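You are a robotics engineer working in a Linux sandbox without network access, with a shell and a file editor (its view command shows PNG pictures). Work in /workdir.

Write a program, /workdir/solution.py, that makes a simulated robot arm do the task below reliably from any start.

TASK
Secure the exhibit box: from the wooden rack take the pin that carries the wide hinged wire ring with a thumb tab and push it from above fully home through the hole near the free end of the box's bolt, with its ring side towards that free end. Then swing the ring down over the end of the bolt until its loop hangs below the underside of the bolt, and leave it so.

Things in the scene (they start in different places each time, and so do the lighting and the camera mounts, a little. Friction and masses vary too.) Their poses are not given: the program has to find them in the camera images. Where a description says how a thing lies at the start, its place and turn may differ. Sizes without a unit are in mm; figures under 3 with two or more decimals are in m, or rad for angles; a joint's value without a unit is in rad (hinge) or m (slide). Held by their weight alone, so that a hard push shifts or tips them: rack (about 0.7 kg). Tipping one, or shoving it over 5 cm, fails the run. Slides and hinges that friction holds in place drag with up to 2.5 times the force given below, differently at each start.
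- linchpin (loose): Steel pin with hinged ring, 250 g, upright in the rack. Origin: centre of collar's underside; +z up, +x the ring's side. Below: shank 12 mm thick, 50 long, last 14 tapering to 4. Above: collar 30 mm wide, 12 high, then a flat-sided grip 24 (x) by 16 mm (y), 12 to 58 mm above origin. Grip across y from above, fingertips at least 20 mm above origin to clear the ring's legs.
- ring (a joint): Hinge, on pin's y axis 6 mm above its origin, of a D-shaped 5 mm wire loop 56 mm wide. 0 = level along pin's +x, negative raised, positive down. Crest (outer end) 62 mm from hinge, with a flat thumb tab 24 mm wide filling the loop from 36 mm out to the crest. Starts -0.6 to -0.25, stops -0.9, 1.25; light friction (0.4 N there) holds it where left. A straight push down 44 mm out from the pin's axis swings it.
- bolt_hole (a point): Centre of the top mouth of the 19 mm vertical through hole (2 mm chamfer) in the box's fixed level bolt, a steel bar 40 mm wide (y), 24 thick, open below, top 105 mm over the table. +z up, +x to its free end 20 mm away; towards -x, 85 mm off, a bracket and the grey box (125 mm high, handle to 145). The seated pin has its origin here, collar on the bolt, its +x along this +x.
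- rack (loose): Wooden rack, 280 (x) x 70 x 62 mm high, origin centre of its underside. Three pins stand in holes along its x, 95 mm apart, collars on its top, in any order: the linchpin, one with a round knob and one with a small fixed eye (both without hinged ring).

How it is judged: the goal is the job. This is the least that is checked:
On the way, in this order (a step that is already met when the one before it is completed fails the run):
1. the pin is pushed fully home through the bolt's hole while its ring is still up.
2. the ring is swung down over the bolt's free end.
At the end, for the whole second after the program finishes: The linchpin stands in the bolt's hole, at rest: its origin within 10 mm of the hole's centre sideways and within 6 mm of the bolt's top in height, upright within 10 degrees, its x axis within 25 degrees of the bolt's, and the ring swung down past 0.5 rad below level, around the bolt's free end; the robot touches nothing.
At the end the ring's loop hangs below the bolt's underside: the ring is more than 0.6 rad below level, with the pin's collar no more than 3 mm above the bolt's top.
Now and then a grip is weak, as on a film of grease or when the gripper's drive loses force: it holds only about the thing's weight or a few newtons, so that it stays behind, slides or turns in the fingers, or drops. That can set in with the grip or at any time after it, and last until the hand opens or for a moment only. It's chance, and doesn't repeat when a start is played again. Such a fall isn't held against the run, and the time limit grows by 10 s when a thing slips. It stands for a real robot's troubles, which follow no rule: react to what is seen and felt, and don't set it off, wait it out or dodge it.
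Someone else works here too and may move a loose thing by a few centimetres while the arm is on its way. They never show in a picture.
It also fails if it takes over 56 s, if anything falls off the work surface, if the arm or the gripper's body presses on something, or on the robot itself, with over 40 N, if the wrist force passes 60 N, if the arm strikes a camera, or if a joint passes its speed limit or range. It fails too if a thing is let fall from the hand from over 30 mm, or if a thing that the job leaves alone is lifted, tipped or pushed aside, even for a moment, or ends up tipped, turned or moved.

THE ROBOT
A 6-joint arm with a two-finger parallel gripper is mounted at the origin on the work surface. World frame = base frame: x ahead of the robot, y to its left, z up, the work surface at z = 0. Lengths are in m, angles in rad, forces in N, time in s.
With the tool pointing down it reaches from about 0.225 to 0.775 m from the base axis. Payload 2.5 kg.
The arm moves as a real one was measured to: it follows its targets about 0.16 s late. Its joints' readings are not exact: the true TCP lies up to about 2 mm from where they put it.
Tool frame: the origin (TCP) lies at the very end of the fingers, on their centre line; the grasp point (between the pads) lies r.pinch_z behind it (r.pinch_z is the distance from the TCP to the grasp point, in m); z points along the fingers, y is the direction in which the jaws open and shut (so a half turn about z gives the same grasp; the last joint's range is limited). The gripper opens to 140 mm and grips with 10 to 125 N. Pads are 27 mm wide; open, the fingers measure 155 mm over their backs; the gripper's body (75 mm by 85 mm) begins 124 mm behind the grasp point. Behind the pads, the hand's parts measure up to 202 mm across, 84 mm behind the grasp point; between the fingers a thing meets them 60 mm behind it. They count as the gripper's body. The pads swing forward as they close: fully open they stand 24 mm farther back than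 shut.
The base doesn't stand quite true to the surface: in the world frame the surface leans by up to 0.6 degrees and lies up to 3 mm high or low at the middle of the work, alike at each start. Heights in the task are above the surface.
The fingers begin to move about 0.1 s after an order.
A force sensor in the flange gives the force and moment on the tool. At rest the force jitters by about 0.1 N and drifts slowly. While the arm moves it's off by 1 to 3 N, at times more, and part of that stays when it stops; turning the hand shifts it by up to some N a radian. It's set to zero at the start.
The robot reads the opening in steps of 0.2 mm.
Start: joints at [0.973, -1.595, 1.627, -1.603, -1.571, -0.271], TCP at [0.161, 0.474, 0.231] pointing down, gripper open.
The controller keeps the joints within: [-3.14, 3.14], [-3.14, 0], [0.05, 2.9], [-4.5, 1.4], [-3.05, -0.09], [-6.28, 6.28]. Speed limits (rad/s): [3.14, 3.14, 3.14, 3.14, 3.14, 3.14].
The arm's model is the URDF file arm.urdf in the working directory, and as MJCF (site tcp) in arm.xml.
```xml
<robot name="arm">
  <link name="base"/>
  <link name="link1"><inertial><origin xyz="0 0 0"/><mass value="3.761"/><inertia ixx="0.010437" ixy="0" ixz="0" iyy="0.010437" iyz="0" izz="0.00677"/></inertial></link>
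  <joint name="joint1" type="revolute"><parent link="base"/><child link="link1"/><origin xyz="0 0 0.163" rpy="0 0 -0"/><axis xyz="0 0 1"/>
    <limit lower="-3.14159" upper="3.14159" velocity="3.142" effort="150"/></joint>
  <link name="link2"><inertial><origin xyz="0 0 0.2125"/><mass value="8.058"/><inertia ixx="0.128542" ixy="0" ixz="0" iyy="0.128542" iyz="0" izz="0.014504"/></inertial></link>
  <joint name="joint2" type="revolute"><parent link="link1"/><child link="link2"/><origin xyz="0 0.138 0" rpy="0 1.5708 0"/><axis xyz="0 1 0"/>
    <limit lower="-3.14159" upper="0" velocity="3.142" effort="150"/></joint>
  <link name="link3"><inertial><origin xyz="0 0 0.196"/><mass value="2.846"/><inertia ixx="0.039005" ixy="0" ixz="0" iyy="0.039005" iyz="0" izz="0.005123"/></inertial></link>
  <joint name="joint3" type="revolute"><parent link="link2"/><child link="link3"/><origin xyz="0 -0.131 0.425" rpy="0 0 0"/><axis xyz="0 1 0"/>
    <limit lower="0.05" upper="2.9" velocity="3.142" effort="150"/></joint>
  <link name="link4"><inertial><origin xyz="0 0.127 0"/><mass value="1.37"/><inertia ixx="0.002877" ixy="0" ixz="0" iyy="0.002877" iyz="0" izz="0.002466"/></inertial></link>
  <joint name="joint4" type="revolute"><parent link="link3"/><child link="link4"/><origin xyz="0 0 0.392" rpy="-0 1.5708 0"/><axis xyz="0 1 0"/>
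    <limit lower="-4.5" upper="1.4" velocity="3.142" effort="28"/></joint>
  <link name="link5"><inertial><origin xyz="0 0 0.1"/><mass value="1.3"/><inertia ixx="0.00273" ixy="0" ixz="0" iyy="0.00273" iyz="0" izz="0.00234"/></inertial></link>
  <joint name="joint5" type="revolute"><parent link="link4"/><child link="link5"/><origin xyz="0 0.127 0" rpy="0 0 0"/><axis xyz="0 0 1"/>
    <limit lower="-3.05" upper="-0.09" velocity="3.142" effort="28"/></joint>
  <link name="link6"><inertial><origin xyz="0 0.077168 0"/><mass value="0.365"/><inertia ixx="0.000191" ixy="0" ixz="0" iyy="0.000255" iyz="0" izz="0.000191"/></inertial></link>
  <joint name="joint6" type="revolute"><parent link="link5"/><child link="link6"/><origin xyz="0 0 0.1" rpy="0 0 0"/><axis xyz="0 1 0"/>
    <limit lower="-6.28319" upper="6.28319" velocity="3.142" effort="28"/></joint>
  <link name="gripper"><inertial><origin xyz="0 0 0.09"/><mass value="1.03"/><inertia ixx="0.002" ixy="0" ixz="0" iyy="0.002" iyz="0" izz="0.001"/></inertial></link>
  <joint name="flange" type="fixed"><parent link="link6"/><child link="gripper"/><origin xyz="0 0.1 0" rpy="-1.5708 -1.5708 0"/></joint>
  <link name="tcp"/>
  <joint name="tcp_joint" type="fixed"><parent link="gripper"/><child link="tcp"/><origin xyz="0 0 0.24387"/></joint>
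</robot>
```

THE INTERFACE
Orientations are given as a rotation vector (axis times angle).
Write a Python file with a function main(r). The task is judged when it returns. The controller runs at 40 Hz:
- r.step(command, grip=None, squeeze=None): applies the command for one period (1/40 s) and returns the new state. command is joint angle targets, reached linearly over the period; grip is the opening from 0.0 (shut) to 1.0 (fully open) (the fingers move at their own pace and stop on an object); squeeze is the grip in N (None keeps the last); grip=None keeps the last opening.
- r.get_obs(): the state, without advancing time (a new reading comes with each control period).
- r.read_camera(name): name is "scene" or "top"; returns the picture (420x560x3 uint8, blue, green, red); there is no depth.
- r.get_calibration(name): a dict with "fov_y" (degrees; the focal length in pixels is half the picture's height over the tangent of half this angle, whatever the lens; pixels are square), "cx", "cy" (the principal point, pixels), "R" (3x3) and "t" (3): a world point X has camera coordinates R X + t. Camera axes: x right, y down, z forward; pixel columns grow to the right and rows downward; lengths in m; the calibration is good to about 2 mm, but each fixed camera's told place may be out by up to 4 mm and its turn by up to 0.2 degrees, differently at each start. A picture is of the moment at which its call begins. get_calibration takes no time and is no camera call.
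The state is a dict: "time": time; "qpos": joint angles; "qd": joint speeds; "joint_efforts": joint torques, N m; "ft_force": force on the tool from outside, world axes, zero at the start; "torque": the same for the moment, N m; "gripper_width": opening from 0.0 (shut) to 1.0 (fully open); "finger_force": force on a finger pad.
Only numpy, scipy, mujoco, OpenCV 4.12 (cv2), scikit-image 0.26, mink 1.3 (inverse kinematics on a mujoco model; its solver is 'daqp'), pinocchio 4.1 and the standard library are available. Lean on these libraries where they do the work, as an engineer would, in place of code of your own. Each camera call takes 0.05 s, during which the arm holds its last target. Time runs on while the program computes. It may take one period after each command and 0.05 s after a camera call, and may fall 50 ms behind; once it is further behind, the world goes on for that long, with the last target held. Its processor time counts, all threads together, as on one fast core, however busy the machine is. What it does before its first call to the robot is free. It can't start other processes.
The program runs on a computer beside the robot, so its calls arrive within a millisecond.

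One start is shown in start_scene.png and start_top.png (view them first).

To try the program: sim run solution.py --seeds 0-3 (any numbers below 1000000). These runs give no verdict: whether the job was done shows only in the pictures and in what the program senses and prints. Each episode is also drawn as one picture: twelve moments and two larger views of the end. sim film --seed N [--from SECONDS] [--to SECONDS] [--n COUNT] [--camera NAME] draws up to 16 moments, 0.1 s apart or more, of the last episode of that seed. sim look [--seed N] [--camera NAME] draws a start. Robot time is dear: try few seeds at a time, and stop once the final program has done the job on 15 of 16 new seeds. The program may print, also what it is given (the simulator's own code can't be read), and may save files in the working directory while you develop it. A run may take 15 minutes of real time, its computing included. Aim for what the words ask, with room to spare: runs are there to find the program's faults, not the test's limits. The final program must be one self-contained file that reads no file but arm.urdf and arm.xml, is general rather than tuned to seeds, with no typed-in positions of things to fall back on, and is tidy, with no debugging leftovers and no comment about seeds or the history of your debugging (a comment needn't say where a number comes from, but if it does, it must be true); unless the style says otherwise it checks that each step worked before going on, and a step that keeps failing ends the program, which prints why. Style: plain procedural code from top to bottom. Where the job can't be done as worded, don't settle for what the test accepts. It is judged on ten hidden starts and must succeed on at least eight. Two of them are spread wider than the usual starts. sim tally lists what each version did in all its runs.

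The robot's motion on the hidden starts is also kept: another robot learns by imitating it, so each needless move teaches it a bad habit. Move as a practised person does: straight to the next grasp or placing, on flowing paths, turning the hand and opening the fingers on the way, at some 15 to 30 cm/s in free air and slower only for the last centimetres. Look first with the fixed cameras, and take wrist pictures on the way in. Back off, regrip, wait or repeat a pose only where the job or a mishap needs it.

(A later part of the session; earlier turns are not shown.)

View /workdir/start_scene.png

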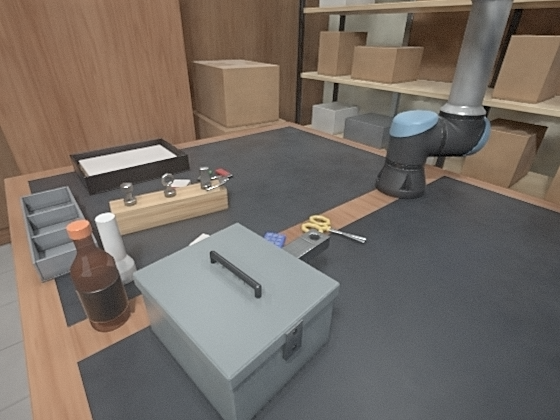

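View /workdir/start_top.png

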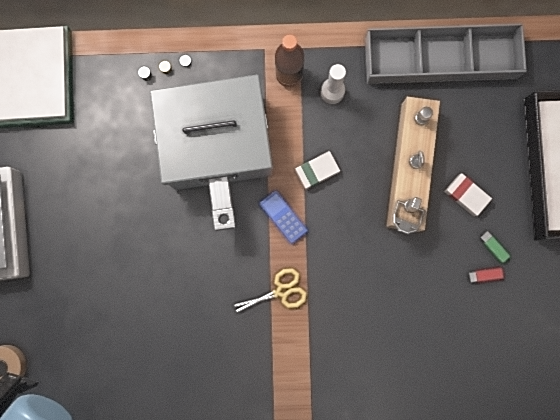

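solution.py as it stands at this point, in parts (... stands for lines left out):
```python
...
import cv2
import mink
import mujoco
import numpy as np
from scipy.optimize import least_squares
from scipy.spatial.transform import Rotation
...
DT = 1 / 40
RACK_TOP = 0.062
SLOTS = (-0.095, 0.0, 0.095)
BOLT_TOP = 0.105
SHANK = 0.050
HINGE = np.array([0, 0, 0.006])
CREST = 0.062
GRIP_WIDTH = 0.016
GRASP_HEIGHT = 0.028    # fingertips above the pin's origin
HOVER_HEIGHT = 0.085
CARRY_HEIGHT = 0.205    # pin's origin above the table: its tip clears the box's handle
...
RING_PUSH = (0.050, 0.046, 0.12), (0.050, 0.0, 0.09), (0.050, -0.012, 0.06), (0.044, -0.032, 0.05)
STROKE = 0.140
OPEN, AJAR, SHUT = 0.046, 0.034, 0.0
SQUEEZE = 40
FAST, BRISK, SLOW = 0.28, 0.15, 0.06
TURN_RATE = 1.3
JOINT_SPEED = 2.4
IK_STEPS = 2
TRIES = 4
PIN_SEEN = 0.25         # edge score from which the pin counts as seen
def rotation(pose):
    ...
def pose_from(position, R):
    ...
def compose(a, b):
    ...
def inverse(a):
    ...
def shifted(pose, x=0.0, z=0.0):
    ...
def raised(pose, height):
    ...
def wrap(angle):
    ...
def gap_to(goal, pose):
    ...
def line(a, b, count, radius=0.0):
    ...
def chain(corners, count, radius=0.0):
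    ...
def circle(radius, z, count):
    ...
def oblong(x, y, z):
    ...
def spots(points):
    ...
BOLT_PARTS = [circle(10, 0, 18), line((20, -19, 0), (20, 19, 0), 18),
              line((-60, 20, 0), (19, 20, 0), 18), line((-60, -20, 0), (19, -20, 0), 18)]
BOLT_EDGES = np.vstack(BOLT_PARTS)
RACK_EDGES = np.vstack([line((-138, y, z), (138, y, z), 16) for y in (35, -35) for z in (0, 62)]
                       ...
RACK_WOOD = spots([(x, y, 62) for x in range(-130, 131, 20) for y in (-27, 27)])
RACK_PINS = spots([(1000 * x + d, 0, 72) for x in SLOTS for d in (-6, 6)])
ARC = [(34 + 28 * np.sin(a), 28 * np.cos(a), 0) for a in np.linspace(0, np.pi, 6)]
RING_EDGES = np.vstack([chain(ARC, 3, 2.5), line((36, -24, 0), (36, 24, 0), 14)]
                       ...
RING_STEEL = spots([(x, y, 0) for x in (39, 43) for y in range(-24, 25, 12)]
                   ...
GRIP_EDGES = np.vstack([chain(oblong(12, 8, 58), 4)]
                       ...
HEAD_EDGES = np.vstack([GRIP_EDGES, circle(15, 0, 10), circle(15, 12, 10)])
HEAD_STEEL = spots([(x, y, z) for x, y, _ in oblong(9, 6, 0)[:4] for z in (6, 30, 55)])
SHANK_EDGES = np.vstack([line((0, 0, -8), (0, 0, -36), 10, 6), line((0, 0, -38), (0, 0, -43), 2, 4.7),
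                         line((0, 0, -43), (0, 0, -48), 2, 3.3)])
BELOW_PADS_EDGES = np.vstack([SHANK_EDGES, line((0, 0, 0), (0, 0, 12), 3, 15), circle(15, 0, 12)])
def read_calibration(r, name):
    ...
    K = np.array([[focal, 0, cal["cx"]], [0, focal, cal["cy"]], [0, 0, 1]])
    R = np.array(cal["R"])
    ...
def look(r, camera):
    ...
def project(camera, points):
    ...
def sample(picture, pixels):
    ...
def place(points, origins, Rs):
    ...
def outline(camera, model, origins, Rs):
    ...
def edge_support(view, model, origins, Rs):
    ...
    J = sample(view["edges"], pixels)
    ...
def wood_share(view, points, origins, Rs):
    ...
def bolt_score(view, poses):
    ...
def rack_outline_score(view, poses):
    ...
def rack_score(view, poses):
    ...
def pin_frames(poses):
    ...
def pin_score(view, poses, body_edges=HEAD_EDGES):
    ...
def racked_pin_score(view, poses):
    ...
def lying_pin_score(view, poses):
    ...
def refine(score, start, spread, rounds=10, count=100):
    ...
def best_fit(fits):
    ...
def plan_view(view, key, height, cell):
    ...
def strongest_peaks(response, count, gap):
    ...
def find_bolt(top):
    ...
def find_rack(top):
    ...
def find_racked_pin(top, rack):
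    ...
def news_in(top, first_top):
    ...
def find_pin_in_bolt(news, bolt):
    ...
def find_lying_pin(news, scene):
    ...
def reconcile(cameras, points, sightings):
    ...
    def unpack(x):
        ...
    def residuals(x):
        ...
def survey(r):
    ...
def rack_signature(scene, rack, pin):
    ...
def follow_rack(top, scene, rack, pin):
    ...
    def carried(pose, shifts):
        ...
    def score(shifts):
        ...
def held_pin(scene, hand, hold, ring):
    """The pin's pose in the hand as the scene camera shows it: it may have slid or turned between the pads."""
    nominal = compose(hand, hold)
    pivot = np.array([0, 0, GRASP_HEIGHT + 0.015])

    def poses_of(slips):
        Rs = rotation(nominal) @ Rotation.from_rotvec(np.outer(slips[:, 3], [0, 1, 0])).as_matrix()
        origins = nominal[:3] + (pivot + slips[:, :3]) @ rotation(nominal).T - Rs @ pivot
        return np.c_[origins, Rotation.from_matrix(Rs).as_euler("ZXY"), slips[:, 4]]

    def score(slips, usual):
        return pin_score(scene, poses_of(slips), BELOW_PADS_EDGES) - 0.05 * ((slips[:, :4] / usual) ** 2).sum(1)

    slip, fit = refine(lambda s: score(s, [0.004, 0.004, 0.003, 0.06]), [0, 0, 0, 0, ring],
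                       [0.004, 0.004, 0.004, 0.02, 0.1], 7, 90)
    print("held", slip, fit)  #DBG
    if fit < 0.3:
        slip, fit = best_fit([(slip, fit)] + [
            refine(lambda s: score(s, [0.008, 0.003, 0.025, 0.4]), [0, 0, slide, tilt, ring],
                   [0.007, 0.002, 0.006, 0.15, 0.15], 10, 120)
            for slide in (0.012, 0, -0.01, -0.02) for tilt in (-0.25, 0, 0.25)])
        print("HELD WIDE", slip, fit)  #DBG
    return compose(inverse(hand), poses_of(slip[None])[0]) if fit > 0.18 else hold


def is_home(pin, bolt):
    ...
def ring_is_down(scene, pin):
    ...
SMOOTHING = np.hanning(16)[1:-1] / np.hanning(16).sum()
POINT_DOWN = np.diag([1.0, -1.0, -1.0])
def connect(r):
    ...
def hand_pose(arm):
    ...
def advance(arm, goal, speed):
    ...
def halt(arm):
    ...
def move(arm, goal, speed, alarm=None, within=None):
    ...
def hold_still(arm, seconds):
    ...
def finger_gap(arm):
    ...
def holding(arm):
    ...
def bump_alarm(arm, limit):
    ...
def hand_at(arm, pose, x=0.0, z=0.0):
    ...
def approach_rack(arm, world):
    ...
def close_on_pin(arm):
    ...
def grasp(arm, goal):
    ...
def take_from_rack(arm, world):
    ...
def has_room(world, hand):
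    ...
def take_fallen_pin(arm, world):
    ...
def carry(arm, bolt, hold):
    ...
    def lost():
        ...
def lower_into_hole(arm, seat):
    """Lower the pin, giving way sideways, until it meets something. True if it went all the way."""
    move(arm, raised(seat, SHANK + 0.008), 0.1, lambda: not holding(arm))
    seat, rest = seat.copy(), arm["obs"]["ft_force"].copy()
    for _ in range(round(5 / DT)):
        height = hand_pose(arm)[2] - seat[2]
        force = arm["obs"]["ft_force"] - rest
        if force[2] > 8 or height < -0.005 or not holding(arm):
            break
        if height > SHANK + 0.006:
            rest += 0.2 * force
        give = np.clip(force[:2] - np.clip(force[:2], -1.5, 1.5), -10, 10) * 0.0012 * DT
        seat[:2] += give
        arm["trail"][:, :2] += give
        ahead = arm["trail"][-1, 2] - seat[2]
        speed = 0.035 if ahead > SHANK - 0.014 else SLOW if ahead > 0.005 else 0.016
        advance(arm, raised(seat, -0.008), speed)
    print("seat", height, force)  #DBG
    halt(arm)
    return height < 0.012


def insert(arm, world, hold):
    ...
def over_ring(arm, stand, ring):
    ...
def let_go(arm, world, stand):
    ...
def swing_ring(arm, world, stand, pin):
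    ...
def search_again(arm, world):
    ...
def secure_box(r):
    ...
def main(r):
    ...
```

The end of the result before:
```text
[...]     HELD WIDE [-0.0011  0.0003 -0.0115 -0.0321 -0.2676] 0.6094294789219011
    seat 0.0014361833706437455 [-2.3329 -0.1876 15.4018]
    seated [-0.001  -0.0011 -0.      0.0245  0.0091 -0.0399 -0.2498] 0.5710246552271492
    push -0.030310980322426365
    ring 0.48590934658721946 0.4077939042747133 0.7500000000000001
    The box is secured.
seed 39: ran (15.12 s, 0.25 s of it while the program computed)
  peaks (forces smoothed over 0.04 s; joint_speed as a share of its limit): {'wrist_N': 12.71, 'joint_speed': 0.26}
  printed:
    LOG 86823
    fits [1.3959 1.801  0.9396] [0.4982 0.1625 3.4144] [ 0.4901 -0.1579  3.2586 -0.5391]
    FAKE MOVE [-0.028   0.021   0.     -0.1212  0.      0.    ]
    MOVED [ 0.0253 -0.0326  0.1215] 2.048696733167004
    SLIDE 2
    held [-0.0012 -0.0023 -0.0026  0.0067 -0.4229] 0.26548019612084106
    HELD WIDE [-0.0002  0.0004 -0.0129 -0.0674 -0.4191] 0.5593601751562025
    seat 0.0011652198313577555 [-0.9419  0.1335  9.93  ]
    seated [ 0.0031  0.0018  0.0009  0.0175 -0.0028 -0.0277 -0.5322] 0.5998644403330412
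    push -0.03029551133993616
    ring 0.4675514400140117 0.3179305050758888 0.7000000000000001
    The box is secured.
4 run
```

```bash
cd /workdir; sed -i 's/    if fit < 0.3:/    if fit < 0.35:/; s/return height < 0.012/return height < SHANK \/ 2/' solution.py; cp solution.py solution_dbg.py; sed -i '/#DBG/d' solution.py; cat solution.py; awk 'length>120' solution.py
```

```text
"""Secure the exhibit box: take the linchpin from the rack, seat it in the bolt, swing its ring down.

Things are found by fitting edge models of them to the pictures of the two fixed cameras.
A pose is (x, y, z, yaw, roll, pitch); the pin's pose has the ring's angle as a seventh entry.
The hand's pose is that of the TCP, with zero pitch and roll when it points straight down.
"""
import cv2
import mink
import mujoco
import numpy as np
from scipy.optimize import least_squares
from scipy.spatial.transform import Rotation

cv2.setNumThreads(1)

DT = 1 / 40
RACK_TOP = 0.062
SLOTS = (-0.095, 0.0, 0.095)
BOLT_TOP = 0.105
SHANK = 0.050
HINGE = np.array([0, 0, 0.006])
CREST = 0.062
GRIP_WIDTH = 0.016

GRASP_HEIGHT = 0.028    # fingertips above the pin's origin
HOVER_HEIGHT = 0.085
CARRY_HEIGHT = 0.205    # pin's origin above the table: its tip clears the box's handle
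# The fingertips' path over the thumb tab, as (out from the pin's axis, above the bolt, speed). It stays
# outside the tab's inner edge, on which the pads would jam, and curves inwards once the ring is well down.
RING_PUSH = (0.050, 0.046, 0.12), (0.050, 0.0, 0.09), (0.050, -0.012, 0.06), (0.044, -0.032, 0.05)
STROKE = 0.140
OPEN, AJAR, SHUT = 0.046, 0.034, 0.0
SQUEEZE = 40
FAST, BRISK, SLOW = 0.28, 0.15, 0.06
TURN_RATE = 1.3
JOINT_SPEED = 2.4
IK_STEPS = 2
TRIES = 4
PIN_SEEN = 0.25         # edge score from which the pin counts as seen


# ---------------------------------------------------------------- poses

def rotation(pose):
    return Rotation.from_euler("ZXY", pose[..., 3:6]).as_matrix()


def pose_from(position, R):
    return np.r_[position, Rotation.from_matrix(R).as_euler("ZXY")]


def compose(a, b):
    return pose_from(a[:3] + rotation(a) @ b[:3], rotation(a) @ rotation(b))


def inverse(a):
    return pose_from(-rotation(a).T @ a[:3], rotation(a).T)


def shifted(pose, x=0.0, z=0.0):
    """The pose moved along its own x and z."""
    return compose(pose, np.array([x, 0, z, 0, 0, 0]))


def raised(pose, height):
    return pose + np.array([0, 0, height, 0, 0, 0])


def wrap(angle):
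    return (angle + np.pi) % (2 * np.pi) - np.pi


def gap_to(goal, pose):
    return np.r_[goal[:3] - pose[:3], wrap(goal[3:6] - pose[3:6])]


# ---------------------------------------------------------------- models (sizes in mm)

def line(a, b, count, radius=0.0):
    """Edge samples (point, direction, sideways offset); a rod with a radius has two outlines."""
    a, b = np.array(a, float), np.array(b, float)
    points = (a + np.outer((np.arange(count) + 0.5) / count, b - a)) / 1000
    along = np.tile((b - a) / np.linalg.norm(b - a), (count, 1))
    offsets = (radius, -radius) if radius else (0.0,)
    return np.vstack([np.c_[points, along, np.full(count, o / 1000)] for o in offsets])


def chain(corners, count, radius=0.0):
    return np.vstack([line(a, b, count, radius) for a, b in zip(corners, corners[1:])])


def circle(radius, z, count):
    angles = np.linspace(0, 2 * np.pi, count + 1)
    return chain([(radius * np.cos(a), radius * np.sin(a), z) for a in angles], 1)


def oblong(x, y, z):
    return [(x, y, z), (-x, y, z), (-x, -y, z), (x, -y, z), (x, y, z)]


def spots(points):
    return np.array(points, float) / 1000


BOLT_PARTS = [circle(10, 0, 18), line((20, -19, 0), (20, 19, 0), 18),
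              line((-60, 20, 0), (19, 20, 0), 18), line((-60, -20, 0), (19, -20, 0), 18)]
BOLT_EDGES = np.vstack(BOLT_PARTS)
RACK_EDGES = np.vstack([line((-138, y, z), (138, y, z), 16) for y in (35, -35) for z in (0, 62)]
                       + [line((x, -34, 62), (x, 34, 62), 10) for x in (140, -140)])
RACK_WOOD = spots([(x, y, 62) for x in range(-130, 131, 20) for y in (-27, 27)])
RACK_PINS = spots([(1000 * x + d, 0, 72) for x in SLOTS for d in (-6, 6)])
ARC = [(34 + 28 * np.sin(a), 28 * np.cos(a), 0) for a in np.linspace(0, np.pi, 6)]
RING_EDGES = np.vstack([chain(ARC, 3, 2.5), line((36, -24, 0), (36, 24, 0), 14)]
                       + [line((2, y, 0), (34, y, 0), 6, 2.5) for y in (28, -28)]
                       + [line((0, 0.6 * y, 0), (0, y, 0), 3, 2.5) for y in (27, -27)])
RING_STEEL = spots([(x, y, 0) for x in (39, 43) for y in range(-24, 25, 12)]
                   + [(x, y, 0) for x in (49, 56) for y in (-8, 8)]
                   + [(x, y, 0) for x in (0, 10, 20) for y in (-28, 28)] + ARC)
GRIP_EDGES = np.vstack([chain(oblong(12, 8, 58), 4)]
                       + [line((x, y, 14), (x, y, 56), 5) for x, y, _ in oblong(12, 8, 0)[:4]])
HEAD_EDGES = np.vstack([GRIP_EDGES, circle(15, 0, 10), circle(15, 12, 10)])
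HEAD_STEEL = spots([(x, y, z) for x, y, _ in oblong(9, 6, 0)[:4] for z in (6, 30, 55)])
SHANK_EDGES = np.vstack([line((0, 0, -8), (0, 0, -36), 10, 6), line((0, 0, -38), (0, 0, -43), 2, 4.7),
                         line((0, 0, -43), (0, 0, -48), 2, 3.3)])
BELOW_PADS_EDGES = np.vstack([SHANK_EDGES, line((0, 0, 0), (0, 0, 12), 3, 15), circle(15, 0, 12)])


# ---------------------------------------------------------------- pictures

def read_calibration(r, name):
    cal = r.get_calibration(name)
    focal = 210 / np.tan(np.radians(cal["fov_y"]) / 2)
    K = np.array([[focal, 0, cal["cx"]], [0, focal, cal["cy"]], [0, 0, 1]])
    R = np.array(cal["R"])
    return dict(name=name, focal=focal, KR=K @ R, eye=-R.T @ np.array(cal["t"]))


def look(r, camera):
    """A picture, with maps of its brightness, its wood colour and its oriented edge strength."""
    image = cv2.GaussianBlur(r.read_camera(camera["name"]).astype(np.float32), (0, 0), 0.6)
    colours = cv2.transform(image, np.float32([[1 / 3, 1 / 3, 1 / 3], [-1, 0, 1], [-0.5, 1, -0.5]]))
    gx, gy = cv2.Sobel(colours, -1, 1, 0, scale=1 / 8), cv2.Sobel(colours, -1, 0, 1, scale=1 / 8)
    xx, xy, yy = (cv2.transform(g, np.ones((1, 3), np.float32)) for g in (gx * gx, gx * gy, gy * gy))
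    contrast = cv2.GaussianBlur(xx + yy, (0, 0), 2.5) + 25
    blue, green, red = cv2.split(image)
    warm = np.clip(((red - blue) / (red + 20) - 0.10) / 0.12, 0, 1)
    not_red = np.clip(5 * (green - blue) / np.maximum(red - blue, 1) - 0.5, 0, 1)
    return dict(camera=camera, image=image, grey=cv2.extractChannel(colours, 0), wood=warm * not_red,
                edges=cv2.merge([xx / contrast, xy / contrast, yy / contrast]))


def project(camera, points):
    p = (points - camera["eye"]) @ camera["KR"].T
    return p[..., :2] / p[..., 2:]


def sample(picture, pixels):
    return cv2.remap(picture, pixels.astype(np.float32), None, cv2.INTER_LINEAR)


def place(points, origins, Rs):
    return points @ Rs.swapaxes(1, 2) + origins[:, None]


def outline(camera, model, origins, Rs):
    """Pixels and image directions of a model's edge samples, for a batch of poses."""
    to_image = (camera["KR"] @ Rs).swapaxes(1, 2)
    p = model[:, :3] @ to_image + ((origins - camera["eye"]) @ camera["KR"].T)[:, None]
    d = model[:, 3:6] @ to_image
    u, v = p[..., 0] / p[..., 2], p[..., 1] / p[..., 2]
    du, dv = d[..., 0] - u * d[..., 2], d[..., 1] - v * d[..., 2]
    length = np.sqrt(du * du + dv * dv) + 1e-9
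    du, dv = du / length, dv / length
    offset = model[:, 6] * camera["focal"] / p[..., 2]
    return np.dstack([u - dv * offset, v + du * offset]), du, dv


def edge_support(view, model, origins, Rs):
    """How well the picture's edges lie along each edge sample, for a batch of poses."""
    pixels, du, dv = outline(view["camera"], model, origins, Rs)
    J = sample(view["edges"], pixels)
    along = J[..., 0] * du * du + 2 * J[..., 1] * du * dv + J[..., 2] * dv * dv
    return np.sqrt(np.abs(J[..., 0] + J[..., 2] - along)) - np.sqrt(np.abs(along))


def wood_share(view, points, origins, Rs):
    return sample(view["wood"], project(view["camera"], place(points, origins, Rs))).mean(1)


def bolt_score(view, poses):
    support = edge_support(view, BOLT_EDGES, poses[:, :3], rotation(poses))
    parts = support.reshape(len(poses), len(BOLT_PARTS), -1).mean(2)
    return (parts.mean(1) + parts.min(1)) / 2


def rack_outline_score(view, poses):
    return edge_support(view, RACK_EDGES, poses[:, :3], rotation(poses)).mean(1)


def rack_score(view, poses):
    frames = poses[:, :3], rotation(poses)
    return (rack_outline_score(view, poses) + wood_share(view, RACK_WOOD, *frames)
            - 0.5 * wood_share(view, RACK_PINS, *frames))


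def pin_frames(poses):
    Rs = rotation(poses)
    swing = Rotation.from_rotvec(np.outer(poses[:, 6], [0, 1, 0])).as_matrix()
    return (poses[:, :3], Rs), (poses[:, :3] + Rs @ HINGE, Rs @ swing)


def pin_score(view, poses, body_edges=HEAD_EDGES):
    body, ring = pin_frames(poses)
    return (0.4 * edge_support(view, body_edges, *body).mean(1)
            + 0.6 * edge_support(view, RING_EDGES, *ring).mean(1))


def racked_pin_score(view, poses):
    body, ring = pin_frames(poses)
    wood = wood_share(view, HEAD_STEEL, *body) + wood_share(view, RING_STEEL, *ring)
    return pin_score(view, poses) + 0.3 * (1 - wood)


def lying_pin_score(view, poses):
    body, ring = pin_frames(poses)
    parts = np.stack([edge_support(view, model, *frames).mean(1)
                      for model, frames in ((GRIP_EDGES, body), (SHANK_EDGES, body), (RING_EDGES, ring))])
    return np.cbrt(np.maximum(parts, 0.002).prod(0))


def refine(score, start, spread, rounds=10, count=100):
    """Climb a batch score from a start by a shrinking random search; returns the best and its score."""
    random = np.random.default_rng(0)
    best, spread = np.array(start, float), np.array(spread, float)
    for _ in range(rounds):
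        trials = best + spread * random.uniform(-1, 1, (count, len(best)))
        trials[0] = best
        scores = score(trials)
        best = trials[scores.argmax()]
        spread *= 0.7
    return best, scores.max()


def best_fit(fits):
    return max(fits, key=lambda fit: fit[1])


def plan_view(view, key, height, cell):
    """One of a picture's maps, resampled on a level grid over the work area."""
    axes = np.arange(0.15, 0.85, cell), np.arange(-0.55, 0.55, cell), [height]
    grid = np.stack(np.meshgrid(*axes, indexing="ij"), -1)[:, :, 0]
    return sample(view[key], project(view["camera"], grid)), grid


def strongest_peaks(response, count, gap):
    rows, cols = np.nonzero(response == cv2.dilate(response, np.ones((gap, gap), np.uint8)))
    order = np.argsort(-response[rows, cols])[:count]
    return rows[order], cols[order]


# ---------------------------------------------------------------- finding things

def find_bolt(top):
    """Try the bolt's outline on every spot that looks like a hole in an even surface."""
    cell = 0.002
    grey, grid = plan_view(top, "grey", BOLT_TOP, cell)
    radius = np.hypot(*np.mgrid[-9:10, -9:10]) * cell
    disc, rim = radius < 0.008, (radius > 0.012) & (radius < 0.018)
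    disc, rim = disc / disc.sum(), rim / rim.sum()
    rim_mean = cv2.filter2D(grey, -1, rim)
    rim_spread = np.sqrt(np.abs(cv2.filter2D(grey * grey, -1, rim) - rim_mean ** 2))
    hole_like = np.abs(rim_mean - cv2.filter2D(grey, -1, disc)) / (rim_spread + 10)
    starts = []
    for centre in grid[strongest_peaks(hole_like, 30, 7)]:
        poses = np.array([[*centre, yaw, 0, 0] for yaw in np.radians(np.arange(0, 360, 6))])
        starts.append(best_fit(zip(poses, bolt_score(top, poses))))
    starts.sort(key=lambda fit: -fit[1])
    return best_fit(refine(lambda p: bolt_score(top, p), start, [0.003, 0.003, 0, 0.08, 0, 0], 8, 60)
                    for start, _ in starts[:3])


def find_rack(top):
    """Find a wooden oblong of the rack's size with steel in its slots."""
    cell = 0.005
    wood, grid = plan_view(top, "wood", RACK_TOP, cell)
    dx, dy = np.mgrid[-34:35, -34:35] * cell
    starts = []
    for yaw in np.radians(np.arange(-90, 90, 6)):
        u, v = np.abs(dx * np.cos(yaw) + dy * np.sin(yaw)), np.abs(dy * np.cos(yaw) - dx * np.sin(yaw))
        slots = np.minimum(np.hypot(u, v), np.hypot(u - SLOTS[2], v)) < 0.013
        inside = (u < 0.14) & (v < 0.035) & ~slots
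        around = (u < 0.16) & (v < 0.055) & ~inside & ~slots
        kernel = inside / inside.sum() - 0.5 * around / around.sum() - 0.4 * slots / slots.sum()
        _, value, _, (col, row) = cv2.minMaxLoc(cv2.filter2D(wood, -1, kernel))
        starts.append(([*grid[row, col, :2], 0, yaw, 0, 0], value))
    starts.sort(key=lambda fit: -fit[1])
    return best_fit(refine(lambda p: rack_score(top, p), start, [0.008, 0.008, 0, 0.06, 0, 0], 8, 60)
                    for start, _ in starts[:3])


def find_racked_pin(top, rack):
    """Try the linchpin's outline in each of the rack's slots."""
    fits = []
    for slot in SLOTS:
        centres = [compose(rack, np.array([slot + dx, dy, RACK_TOP, 0, 0, 0]))[:3]
                   for dx, dy in ((0, 0), (0.003, 0), (-0.003, 0), (0, 0.003), (0, -0.003))]
        poses = np.array([[*centre, yaw, 0, 0, ring] for centre in centres
                          for yaw in np.radians(np.arange(0, 360, 6)) for ring in (-0.55, -0.3)])
        start = poses[racked_pin_score(top, poses).argmax()]
        fits.append(refine(lambda p: racked_pin_score(top, p), start, [0.004, 0.004, 0, 0.1, 0, 0, 0.15]))
    return best_fit(fits)


def news_in(top, first_top):
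    """The view with the edges toned down that the first picture had too, and a map of where new ones crowd."""
    now, before = (view["edges"][..., 0] + view["edges"][..., 2] for view in (top, first_top))
    gain = np.clip(now - cv2.dilate(before, np.ones((3, 3))), 0, None)
    weight = 0.15 + 0.85 * gain / (now + 1e-6)
    return dict(top, edges=top["edges"] * weight[..., None], crowd=cv2.GaussianBlur(np.minimum(gain, 2), (0, 0), 8))


def find_pin_in_bolt(news, bolt):
    poses = np.array([[*bolt[:3], yaw, 0, 0, ring] for yaw in np.radians(np.arange(0, 360, 5))
                      for ring in (-0.8, -0.5, -0.2, 0.1)])
    return best_fit(refine(lambda p: pin_score(news, p), poses[i], [0.005, 0.005, 0, 0.1, 0.05, 0.05, 0.15])
                    for i in np.argsort(-pin_score(news, poses))[:6])


def find_lying_pin(news, scene):
    """Look, where new edges crowd, for the pin lying on its tip and its fully raised ring.

    The scene camera adds height and slant if it sees the pin, which may have landed on something.
    """
    crowd, grid = plan_view(news, "crowd", 0.02, 0.004)
    steps = np.arange(-0.024, 0.025, 0.004)
    fits = []
    for x, y, _ in grid[strongest_peaks(crowd, 3, 21)]:
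        poses = np.array([[x + dx - 0.02 * np.cos(yaw), y + dy - 0.02 * np.sin(yaw), 0.02, yaw, 0, 1.24, -0.9]
                          for dx in steps for dy in steps for yaw in np.radians(np.arange(0, 360, 8))])
        fits += [refine(lambda p: lying_pin_score(news, p), poses[i], [0.004, 0.004, 0, 0.1, 0.08, 0.08, 0])
                 for i in np.argsort(-lying_pin_score(news, poses))[:5]]
    pin, fit = best_fit(fits)
    both, _ = best_fit(refine(lambda p: lying_pin_score(news, p) + lying_pin_score(scene, p),
                              pin + [0, 0, lift, 0, 0, 0, 0], [0.002, 0.002, 0.004, 0.03, 0.06, 0.12, 0])
< truncated lines 345-459 >
....mean(1), pin,
                      [0.004, 0.004, 0, 0.03, 0, 0, 0], 6, 60)
    poses = np.tile(pin, (43, 1))
    poses[:, 6] = np.linspace(-0.9, 1.2, len(poses))
    support = edge_support(scene, RING_EDGES, *pin_frames(poses)[1]).mean(1)
    return fit > 0.2 and (support.max() < PIN_SEEN or poses[support.argmax(), 6] > 0.42)


# ---------------------------------------------------------------- moving the arm

SMOOTHING = np.hanning(16)[1:-1] / np.hanning(16).sum()
POINT_DOWN = np.diag([1.0, -1.0, -1.0])


def connect(r):
    """The arm's state. Its targets are a running mean over the trail of a point that makes for each goal."""
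    model = mujoco.MjModel.from_xml_path("arm.xml")
    speeds = {model.joint(j).name: JOINT_SPEED / IK_STEPS for j in range(model.njnt)}
    arm = dict(r=r, obs=r.get_obs(), opening=OPEN, sensed=mink.Configuration(model), target=mink.Configuration(model),
               limits=[mink.ConfigurationLimit(model), mink.VelocityLimit(model, speeds)],
               task=mink.FrameTask("tcp", "site", position_cost=1.0, orientation_cost=0.3))
    arm["target"].update(arm["obs"]["qpos"])
    arm["start"] = hand_pose(arm)
    arm["trail"] = np.tile(arm["start"], (len(SMOOTHING), 1))
    return arm


def hand_pose(arm):
    arm["sensed"].update(arm["r"].get_obs()["qpos"])
    tcp = arm["sensed"].get_transform_frame_to_world("tcp", "site")
    return pose_from(tcp.translation(), tcp.rotation().as_matrix() @ POINT_DOWN)


def advance(arm, goal, speed):
    """One control period towards a goal; True once the head of the trail is there."""
    gap = gap_to(goal, arm["trail"][-1])
    periods = max(np.linalg.norm(gap[:3]) / speed, np.abs(gap[3:]).max() / TURN_RATE) / DT
    arm["trail"] = np.vstack([arm["trail"][1:], arm["trail"][-1] + gap / max(periods, 1)])
    pose = SMOOTHING @ arm["trail"]
    turn = mink.SO3.from_matrix(rotation(pose) @ POINT_DOWN)
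    arm["task"].set_target(mink.SE3.from_rotation_and_translation(turn, pose[:3]))
    for _ in range(IK_STEPS):
        velocity = mink.solve_ik(arm["target"], [arm["task"]], DT, "daqp", damping=1e-6, limits=arm["limits"])
        arm["target"].integrate_inplace(velocity, DT)
    arm["obs"] = arm["r"].step(arm["target"].q, grip=arm["opening"] / STROKE, squeeze=SQUEEZE)
    return periods <= 1


def halt(arm):
    """Stop at once where the hand is."""
    arm["trail"][:] = arm["trail"][-1] + gap_to(hand_pose(arm), arm["trail"][-1])


def move(arm, goal, speed, alarm=None, within=None):
    """Make for a goal and flow on into the next move, or wait until the hand is within a distance of it.

    Returns False as soon as the alarm goes off.
    """
    waited = 0
    while waited < 30:
        arrived = advance(arm, goal, speed)
        if alarm and alarm():
            return False
        if arrived and (within is None or np.linalg.norm(hand_pose(arm)[:3] - goal[:3]) < within):
            break
        waited += arrived
    return True


def hold_still(arm, seconds):
    for _ in range(round(seconds / DT)):
        advance(arm, arm["trail"][-1], SLOW)


def finger_gap(arm):
    return arm["obs"]["gripper_width"] * STROKE


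def holding(arm):
    return 0.011 < finger_gap(arm) < 0.019


def bump_alarm(arm, limit):
    """An alarm for a force on the tool that differs from the present one by more than a limit."""
    rest = arm["obs"]["ft_force"].copy()
    return lambda: np.linalg.norm(arm["obs"]["ft_force"] - rest) > limit


# ---------------------------------------------------------------- the job

def hand_at(arm, pose, x=0.0, z=0.0):
    """A hand pose at an offset from a thing, jaws across its y, the way round that turns the wrist least."""
    goal, now = shifted(pose, x, z), arm["trail"][-1]
    base_turn = np.arctan2(goal[1], goal[0]) - np.arctan2(now[1], now[0])
    if abs(wrap(goal[3] - now[3] - base_turn)) > np.pi / 2:
        goal = compose(goal, np.array([0, 0, 0, np.pi, 0, 0]))
    return goal


def approach_rack(arm, world):
    """Come to just above the pin and make sure that it is still there, following the rack if that was moved."""
    arm["opening"] = OPEN
    if np.linalg.norm(arm["trail"][-1, :2] - world["pin"][:2]) > 0.05:
        move(arm, hand_at(arm, world["pin"], z=HOVER_HEIGHT + 0.055), FAST)
    for _ in range(TRIES):
        move(arm, hand_at(arm, world["pin"], z=HOVER_HEIGHT), BRISK, within=0.012)
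        scene = look(arm["r"], world["scene"])
        signature, before = rack_signature(scene, world["rack"], world["pin"]), world["signature"]
        if all((signature > 0.6 * before) | (before < 0.2)):
            return True
        rack, pin = follow_rack(look(arm["r"], world["top"]), scene, world["rack"], world["pin"])
        signature = rack_signature(scene, rack, pin)
        if signature[0] < 0.3 or signature[1] < 0.2:
            break
        world.update(rack=rack, pin=pin, signature=signature)
    return False


def close_on_pin(arm):
    """Close gently; if one finger touches first, centre the hand on the pin. Returns the sideways shift."""
    axes = rotation(arm["trail"][-1])
    rest = arm["obs"]["torque"].copy()
    shift = np.zeros(3)
    for opening in np.arange(AJAR, GRIP_WIDTH, -0.04 * DT):
        arm["opening"] = opening
        hold_still(arm, DT)
        moment = (arm["obs"]["torque"] - rest) @ axes[:, 0]
        if abs(moment) > 0.12:
            shift = np.sign(moment) * axes[:, 1] * max(finger_gap(arm) - GRIP_WIDTH, 0) / 2
            arm["opening"] = finger_gap(arm)
            arm["trail"][:, :3] += shift
            hold_still(arm, 0.1)
            break
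    arm["opening"] = SHUT
    hold_still(arm, 0.25)
    return shift


def grasp(arm, goal):
    """Go down around the pin's grip and close on it. Returns the sideways shift this took, or None if it missed."""
    if not move(arm, goal, 0.08, bump_alarm(arm, 8), within=0.003):
        halt(arm)
        return None
    shift = close_on_pin(arm)
    return shift if holding(arm) else None


def take_from_rack(arm, world):
    """Returns the pin's pose in the hand, or None."""
    goal = hand_at(arm, world["pin"], z=GRASP_HEIGHT)
    hold = compose(inverse(goal), world["pin"])
    shift = grasp(arm, goal)
    if shift is None:
        return None
    # What the fingers felt is mostly an error of the calibration, which the bolt shares.
    for position in (world["top"]["eye"], world["scene"]["eye"], world["bolt"], world["rack"], world["pin"]):
        position[:2] += 0.7 * shift[:2]
    return hold


def has_room(world, hand):
    """Whether the wrist can reach a leaning hand pose, and the hand clears box, bolt and rack there."""
    lengths = np.linspace(0.02, 0.34, 17)
    axis = hand[:3] + np.outer(lengths, rotation(hand)[:, 2])
    girth = np.interp(lengths, [0.06, 0.11], [0.025, 0.055])
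    for thing, centre, half in ((world["bolt"], (-0.19, 0, -0.04), (0.105, 0.115, 0.065)),
                                (world["bolt"], (-0.033, 0, -0.012), (0.053, 0.02, 0.012)),
                                (world["rack"], (0, 0, 0.031), (0.14, 0.035, 0.031)),
                                (world["rack"], (0, 0, 0.09), (0.11, 0.015, 0.03))):
        outside = np.maximum(np.abs((axis - thing[:3]) @ rotation(thing) - centre) - half, 0)
        if any(np.linalg.norm(outside, axis=1) < girth):
            return False
    return 0.26 < np.linalg.norm(axis[-1, :2]) < 0.77


def take_fallen_pin(arm, world):
    """Grasp a pin that is not in the rack. A lying one is taken at a slant, which the hand keeps up to the hole."""
    pin = world["pin"]
    if abs(pin[5]) < 0.5:
        grips = [np.array([0, 0, GRASP_HEIGHT, 0, 0, 0])]
    else:
        grips = [np.array([0.001, 0, 0.032, 0, 0, -slant]) for slant in (0.6, 0.8, 1.0, 1.2)]
    grips = [g for g in grips if has_room(world, compose(pin, g))
             and has_room(world, compose(world["bolt"], g))]
    if not grips:
        raise RuntimeError("there is no room to grasp the fallen pin")
    goal = hand_at(arm, compose(pin, grips[0]))
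    ready = shifted(goal, z=0.05)
    move(arm, np.r_[ready[:2], CARRY_HEIGHT + GRASP_HEIGHT, ready[3], 0, 0], FAST)
    move(arm, raised(ready, 0.08), BRISK, within=0.005)
    if not move(arm, ready, 0.09, bump_alarm(arm, 10)):
        halt(arm)
        return None
    return None if grasp(arm, goal) is None else compose(inverse(goal), pin)


def carry(arm, bolt, hold):
    """Draw the pin straight up and bring it over the hole; False if it leaves the fingers."""
    def lost():
        return not holding(arm)

    start = arm["trail"][-1]
    over_hole = compose(raised(bolt, CARRY_HEIGHT - BOLT_TOP), inverse(hold))
    return (move(arm, raised(start, SHANK), BRISK, lost)
            and move(arm, np.r_[start[:2], over_hole[2], start[3], 0, 0], FAST, lost)
            and move(arm, over_hole, FAST, lost))


def lower_into_hole(arm, seat):
    """Lower the pin, giving way sideways, until it meets something. True if it went all the way."""
    move(arm, raised(seat, SHANK + 0.008), 0.1, lambda: not holding(arm))
    seat, rest = seat.copy(), arm["obs"]["ft_force"].copy()
    for _ in range(round(5 / DT)):
        height = hand_pose(arm)[2] - seat[2]
        force = arm["obs"]["ft_force"] - rest
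        if force[2] > 8 or height < -0.005 or not holding(arm):
            break
        if height > SHANK + 0.006:
            rest += 0.2 * force
        give = np.clip(force[:2] - np.clip(force[:2], -1.5, 1.5), -10, 10) * 0.0012 * DT
        seat[:2] += give
        arm["trail"][:, :2] += give
        ahead = arm["trail"][-1, 2] - seat[2]
        speed = 0.035 if ahead > SHANK - 0.014 else SLOW if ahead > 0.005 else 0.016
        advance(arm, raised(seat, -0.008), speed)
    halt(arm)
    return height < SHANK / 2


def insert(arm, world, hold):
    """Push the held pin home. Returns the pose at which it should now stand."""
    bolt = world["bolt"]
    sight = bolt[:2] - world["scene"]["eye"][:2]
    # After a miss the aim is varied along the scene camera's line of sight, where it sees least.
    for change in (0, 0.006, -0.006, 0):
        aim = np.r_[bolt[:2] + change * sight / np.linalg.norm(sight), bolt[2:]]
        ready = compose(raised(aim, SHANK + 0.035), inverse(hold))
        if move(arm, ready, BRISK, lambda: not holding(arm), within=0.008):
            hand = hand_pose(arm)
            hold = held_pin(look(arm["r"], world["scene"]), hand, hold, world["pin"][6])
            if lower_into_hole(arm, compose(aim, inverse(hold))):
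                return np.r_[compose(hand_pose(arm), hold)[:2], bolt[2:]]
        if not holding(arm):
            return bolt  # it slipped over the hole and may have dropped in
    raise RuntimeError("the pin won't go into the hole")


def over_ring(arm, stand, ring):
    """The hand pose from which the push on the ring starts."""
    return hand_at(arm, stand, min(0.047, CREST * np.cos(ring) - 0.002), max(0.06, 0.02 - CREST * np.sin(ring)))


def let_go(arm, world, stand):
    """Release the pin and come over its ring, shutting the fingers. Returns the pin as seen, if it is home."""
    ring = world["pin"][6]
    arm["opening"] = AJAR
    hold_still(arm, 0.15)
    clear = shifted(arm["trail"][-1], z=0.032)
    move(arm, clear, 0.12)
    if abs(clear[5]) > 0.3:
        move(arm, shifted(clear, z=0.04), BRISK)
        move(arm, raised(over_ring(arm, stand, ring), 0.03), BRISK)
    move(arm, over_ring(arm, stand, ring), 0.12, within=0.012)
    arm["opening"] = SHUT
    hold_still(arm, DT)
    scene = look(arm["r"], world["scene"])
    pin, fit = refine(lambda p: pin_score(scene, p), np.r_[world["bolt"], ring],
                      [0.003, 0.003, 0.0015, 0.08, 0.03, 0.03, 0.15], 8, 80)
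    return pin if fit > PIN_SEEN and is_home(pin, world["bolt"]) else None


def swing_ring(arm, world, stand, pin):
    """Press the thumb tab down with the shut fingers, then lift the hand clear."""
    for _ in range(TRIES):
        alarm = bump_alarm(arm, 8)
        if not (all(move(arm, hand_at(arm, stand, x, z), speed, alarm) for x, z, speed in RING_PUSH)
                and move(arm, arm["trail"][-1], SLOW, alarm, within=0.002)):
            halt(arm)
        deep = hand_pose(arm)[2] < stand[2] - 0.024
        move(arm, hand_at(arm, stand, 0.065, 0.075), BRISK, within=0.002)
        if deep and ring_is_down(look(arm["r"], world["scene"]), pin):
            return
        move(arm, over_ring(arm, stand, pin[6]), BRISK, within=0.005)
    raise RuntimeError("the ring won't swing down")


def search_again(arm, world):
    """Take the arm out of the top camera's sight and find the pin: in the rack, in the bolt or lying."""
    arm["opening"] = OPEN
    now = arm["trail"][-1]
    back = shifted(now, z=0.04)
    move(arm, back, BRISK)
    move(arm, np.r_[back[:2], arm["start"][2], back[3], 0, 0], FAST)
    move(arm, arm["start"], FAST, within=0.002)
    top, scene = look(arm["r"], world["top"]), look(arm["r"], world["scene"])
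    rack, _ = find_rack(top)
    rack[2] = world["rack"][2]
    pin, fit = find_racked_pin(top, rack)
    in_rack = fit > 0.48
    if not in_rack:
        news = news_in(top, world["first_top"])
        pin, fit = find_pin_in_bolt(news, world["bolt"])
        if fit < PIN_SEEN:
            pin, fit = find_lying_pin(news, scene)
            if fit < 0.35:
                raise RuntimeError("the pin has fallen, and is not seen lying in a way that it can be picked up")
    world.update(rack=rack, pin=pin, in_rack=in_rack, signature=rack_signature(scene, rack, pin))


def secure_box(r):
    world = survey(r)
    arm = connect(r)
    for attempt in range(TRIES):
        at_rack = world["in_rack"] and approach_rack(arm, world)
        hold = None
        if at_rack:
            hold = take_from_rack(arm, world)
        elif not world["in_rack"]:
            hold = take_fallen_pin(arm, world)

        if hold is not None and carry(arm, world["bolt"], hold):
            stand = insert(arm, world, hold)
            pin = let_go(arm, world, stand)
            if pin is not None:
                swing_ring(arm, world, stand, pin)
                return

        print("The pin is neither in the hand nor home; looking for it again.")
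        # A pin that stayed behind is taken again on the spot, but not twice running without a look from above.
        if at_rack and attempt % 2 == 0 and np.linalg.norm(hand_pose(arm)[:2] - world["pin"][:2]) < 0.015:
            halt(arm)
            continue
        search_again(arm, world)
        if is_home(world["pin"], world["bolt"]):
            arm["opening"] = SHUT
            ready = over_ring(arm, world["bolt"], world["pin"][6])
            move(arm, raised(ready, 0.04), FAST)
            move(arm, ready, BRISK, within=0.005)
            swing_ring(arm, world, world["bolt"], world["pin"])
            return
    raise RuntimeError("the pin keeps getting away")


def main(r):
    try:
        secure_box(r)
        print("The box is secured.")
    except RuntimeError as trouble:
        print("Gave up:", trouble)
```

```bash
cd /workdir; sed -i 's/dict(camera=camera, image=image, grey/dict(camera=camera, grey/' solution.py; sim run solution.py --seeds 200-207 | tee fin.txt
```

```text
seed 200: ran (14.27 s, 0.14 s of it while the program computed)
  peaks (forces smoothed over 0.04 s; joint_speed as a share of its limit): {'wrist_N': 10.46, 'joint_speed': 0.22}
  printed:
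    The box is secured.
seed 201: ran (14.84 s, 0.14 s of it while the program computed)
  peaks (forces smoothed over 0.04 s; joint_speed as a share of its limit): {'wrist_N': 12.03, 'joint_speed': 0.22}
  printed:
    The box is secured.
seed 202: ran (15.88 s, 0.11 s of it while the program computed)
  peaks (forces smoothed over 0.04 s; joint_speed as a share of its limit): {'wrist_N': 12.6, 'joint_speed': 0.28}
  printed:
    The box is secured.
seed 203: ran (15.26 s, 0.16 s of it while the program computed)
  peaks (forces smoothed over 0.04 s; joint_speed as a share of its limit): {'wrist_N': 21.94, 'joint_speed': 0.27}
  printed:
    The box is secured.
seed 204: ran (14.68 s, 0.13 s of it while the program computed)
  peaks (forces smoothed over 0.04 s; joint_speed as a share of its limit): {'wrist_N': 16.6, 'joint_speed': 0.21}
  printed:
    The box is secured.
seed 205: ran (15.45 s, 0.15 s of it while the program computed)
  peaks (forces smoothed over 0.04 s; joint_speed as a share of its limit): {'wrist_N': 15.67, 'joint_speed': 0.24}
  printed:
    The box is secured.
seed 206: ran (15.7 s, 0.12 s of it while the program computed)
  peaks (forces smoothed over 0.04 s; joint_speed as a share of its limit): {'wrist_N': 12.39, 'joint_speed': 0.27}
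  printed:
    The box is secured.
seed 207: ran (15.37 s, 0.14 s of it while the program computed)
  peaks (forces smoothed over 0.04 s; joint_speed as a share of its limit): {'wrist_N': 15.53, 'joint_speed': 0.24}
  printed:
    The box is secured.
seed 200 drawn, picture: /workdir/pics/film_62_200.png
seed 201 drawn, picture: /workdir/pics/film_62_201.png
seed 202 drawn, picture: /workdir/pics/film_62_202.png
seed 203 drawn, picture: /workdir/pics/film_62_203.png
seed 204 drawn, picture: /workdir/pics/film_62_204.png
seed 205 drawn, picture: /workdir/pics/film_62_205.png
seed 206 drawn, picture: /workdir/pics/film_62_206.png
seed 207 drawn, picture: /workdir/pics/film_62_207.png
8 run
```

```bash
cd /workdir; sim run solution.py --seeds 208-215 | tee -a fin.txt | grep -v drawn; sim tally | tail -3; python -c "
import cv2,numpy as np,glob
I=[cv2.imread(glob.glob(f'pics/film_*_{s}.png')[-1])[675:,600:][130:330,250:500] for s in range(200,216)]
cv2.imwrite('t.png',cv2.resize(np.vstack([np.hstack(I[k:k+4]) for k in range(0,16,4)]),None,fx=1.9,fy=1.9,interpolation=cv2.INTER_CUBIC))"
```

View /workdir/t.png

```text
seed 208: ran (15.39 s, 0.14 s of it while the program computed)
  peaks (forces smoothed over 0.04 s; joint_speed as a share of its limit): {'wrist_N': 11.5, 'joint_speed': 0.25}
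  printed:
    The box is secured.
seed 209: ran (15.39 s, 0.14 s of it while the program computed)
  peaks (forces smoothed over 0.04 s; joint_speed as a share of its limit): {'wrist_N': 15.24, 'joint_speed': 0.29}
  printed:
    The box is secured.
seed 210: ran (15.02 s, 0.14 s of it while the program computed)
  peaks (forces smoothed over 0.04 s; joint_speed as a share of its limit): {'wrist_N': 14.99, 'joint_speed': 0.22}
  printed:
    The box is secured.
seed 211: ran (14.21 s, 0.16 s of it while the program computed)
  peaks (forces smoothed over 0.04 s; joint_speed as a share of its limit): {'wrist_N': 14.72, 'joint_speed': 0.26}
  printed:
    The box is secured.
seed 212: ran (14.84 s, 0.14 s of it while the program computed)
  peaks (forces smoothed over 0.04 s; joint_speed as a share of its limit): {'wrist_N': 12.18, 'joint_speed': 0.25}
  printed:
    The box is secured.
seed 213: ran (15.64 s, 0.17 s of it while the program computed)
  peaks (forces smoothed over 0.04 s; joint_speed as a share of its limit): {'wrist_N': 17.88, 'joint_speed': 0.25}
  printed:
    The box is secured.
seed 214: ran (15.14 s, 0.12 s of it while the program computed)
  peaks (forces smoothed over 0.04 s; joint_speed as a share of its limit): {'wrist_N': 12.98, 'joint_speed': 0.25}
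  printed:
    The box is secured.
seed 215: ran (15.11 s, 0.16 s of it while the program computed)
  peaks (forces smoothed over 0.04 s; joint_speed as a share of its limit): {'wrist_N': 12.55, 'joint_speed': 0.25}
  printed:
    The box is secured.
8 run
version 8, dev.py: 6 runs, on seeds 16,19,32-35; peak wrist force 17 N, highest fall 134 mm, largest shift of a thing to be left alone 27 mm
version 9, dev.py: 4 runs, on seeds 36-39; peak wrist force 19 N, highest fall 5 mm, largest shift of a thing to be left alone 0 mm
version 10, solution.py as it stands: 16 runs, on seeds 200-215; peak wrist force 22 N, highest fall 0 mm, largest shift of a thing to be left alone 0 mm
```

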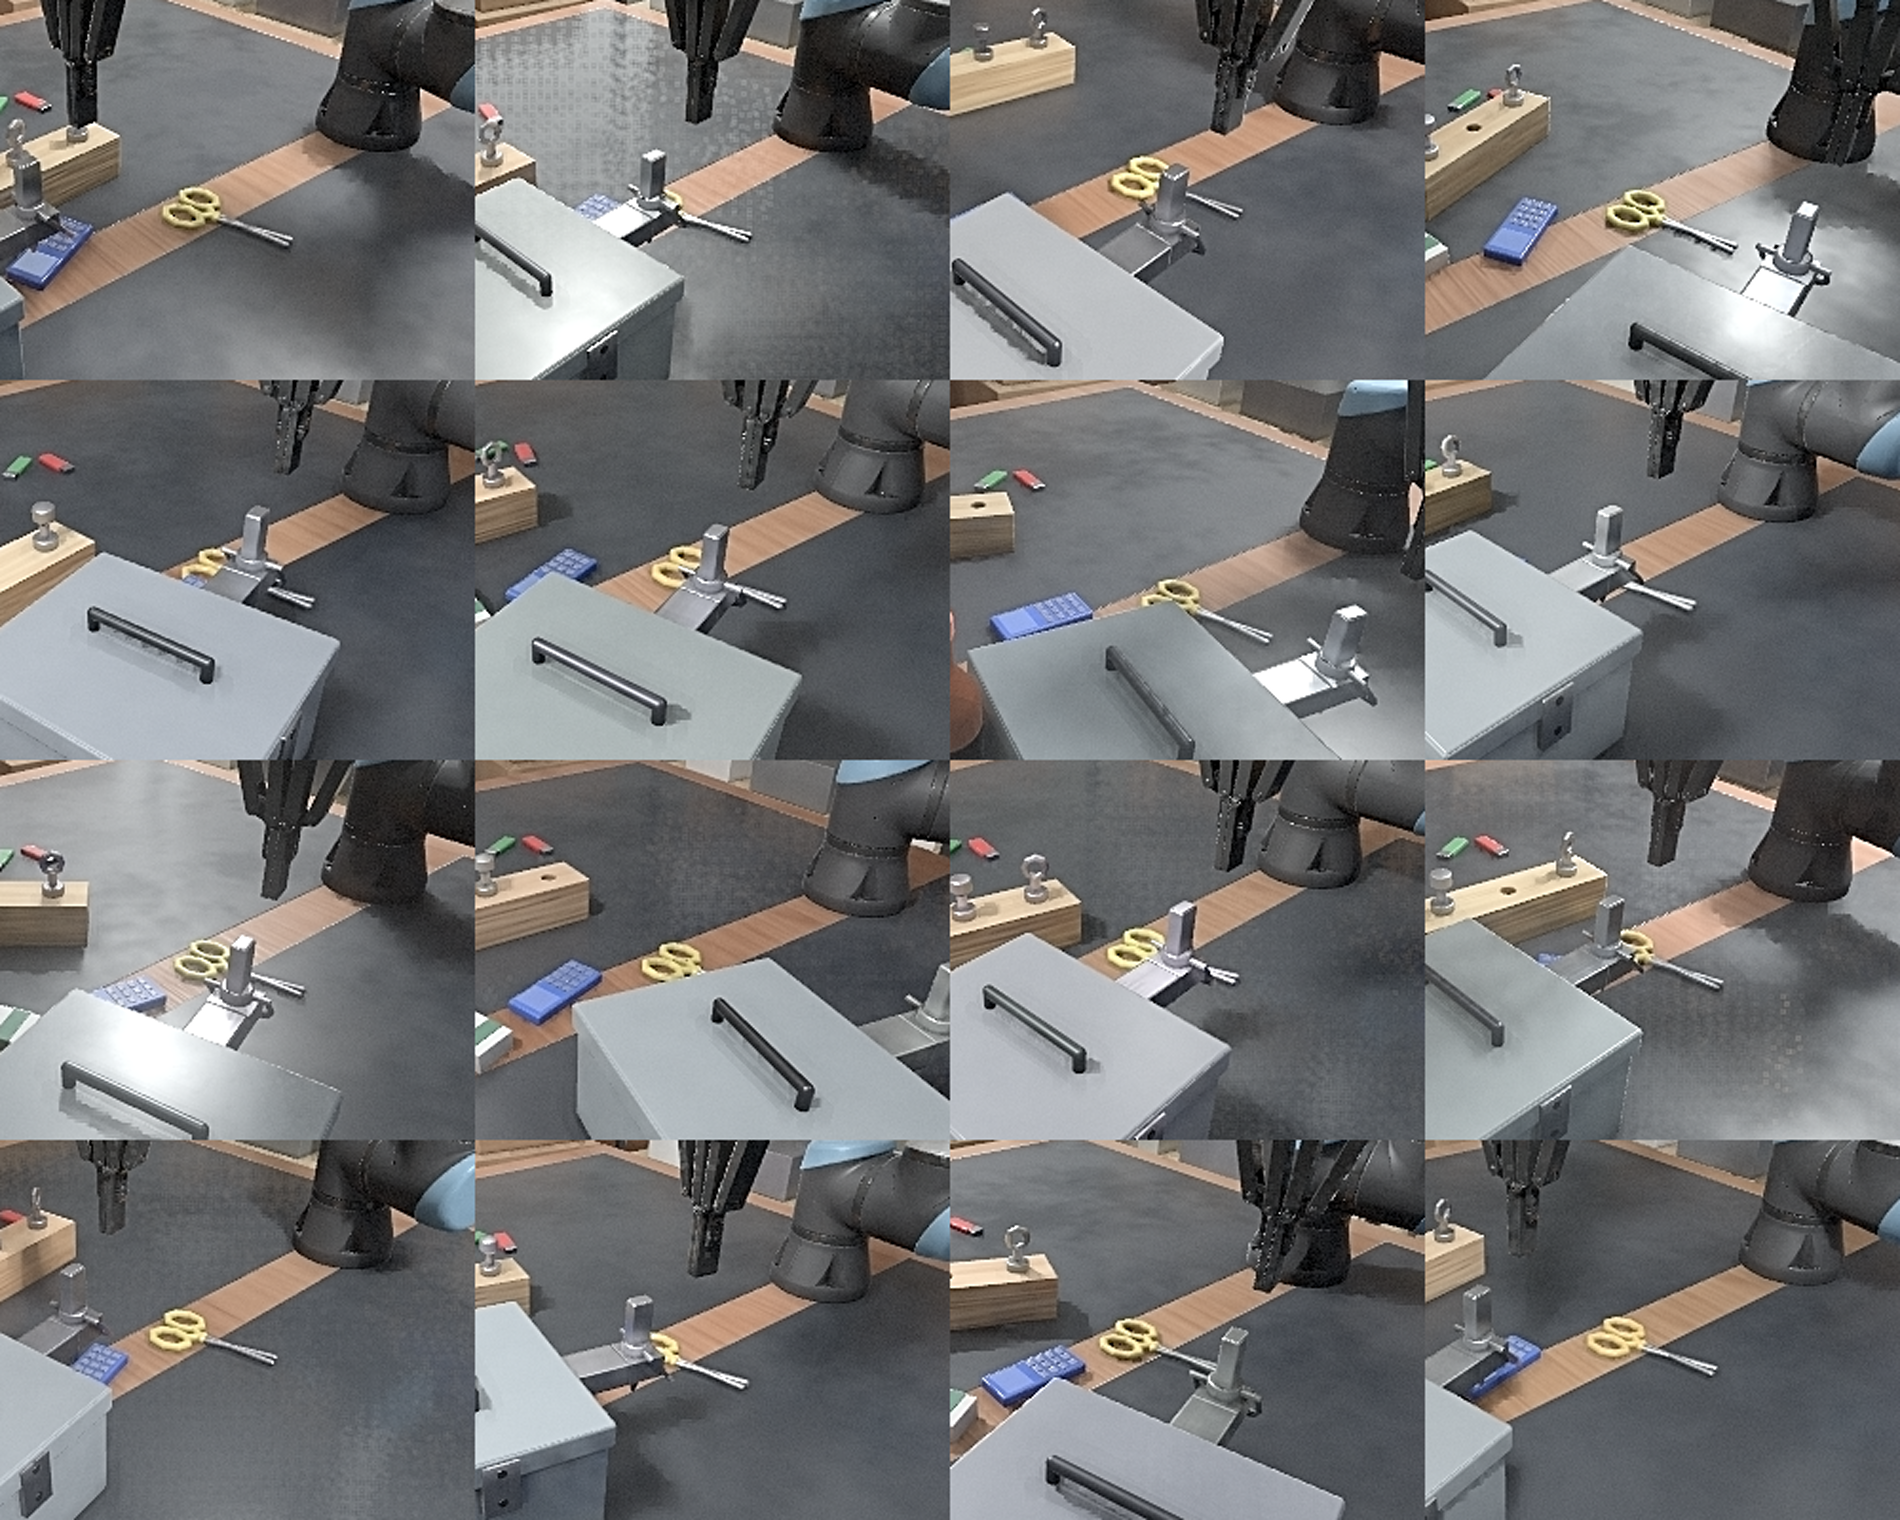

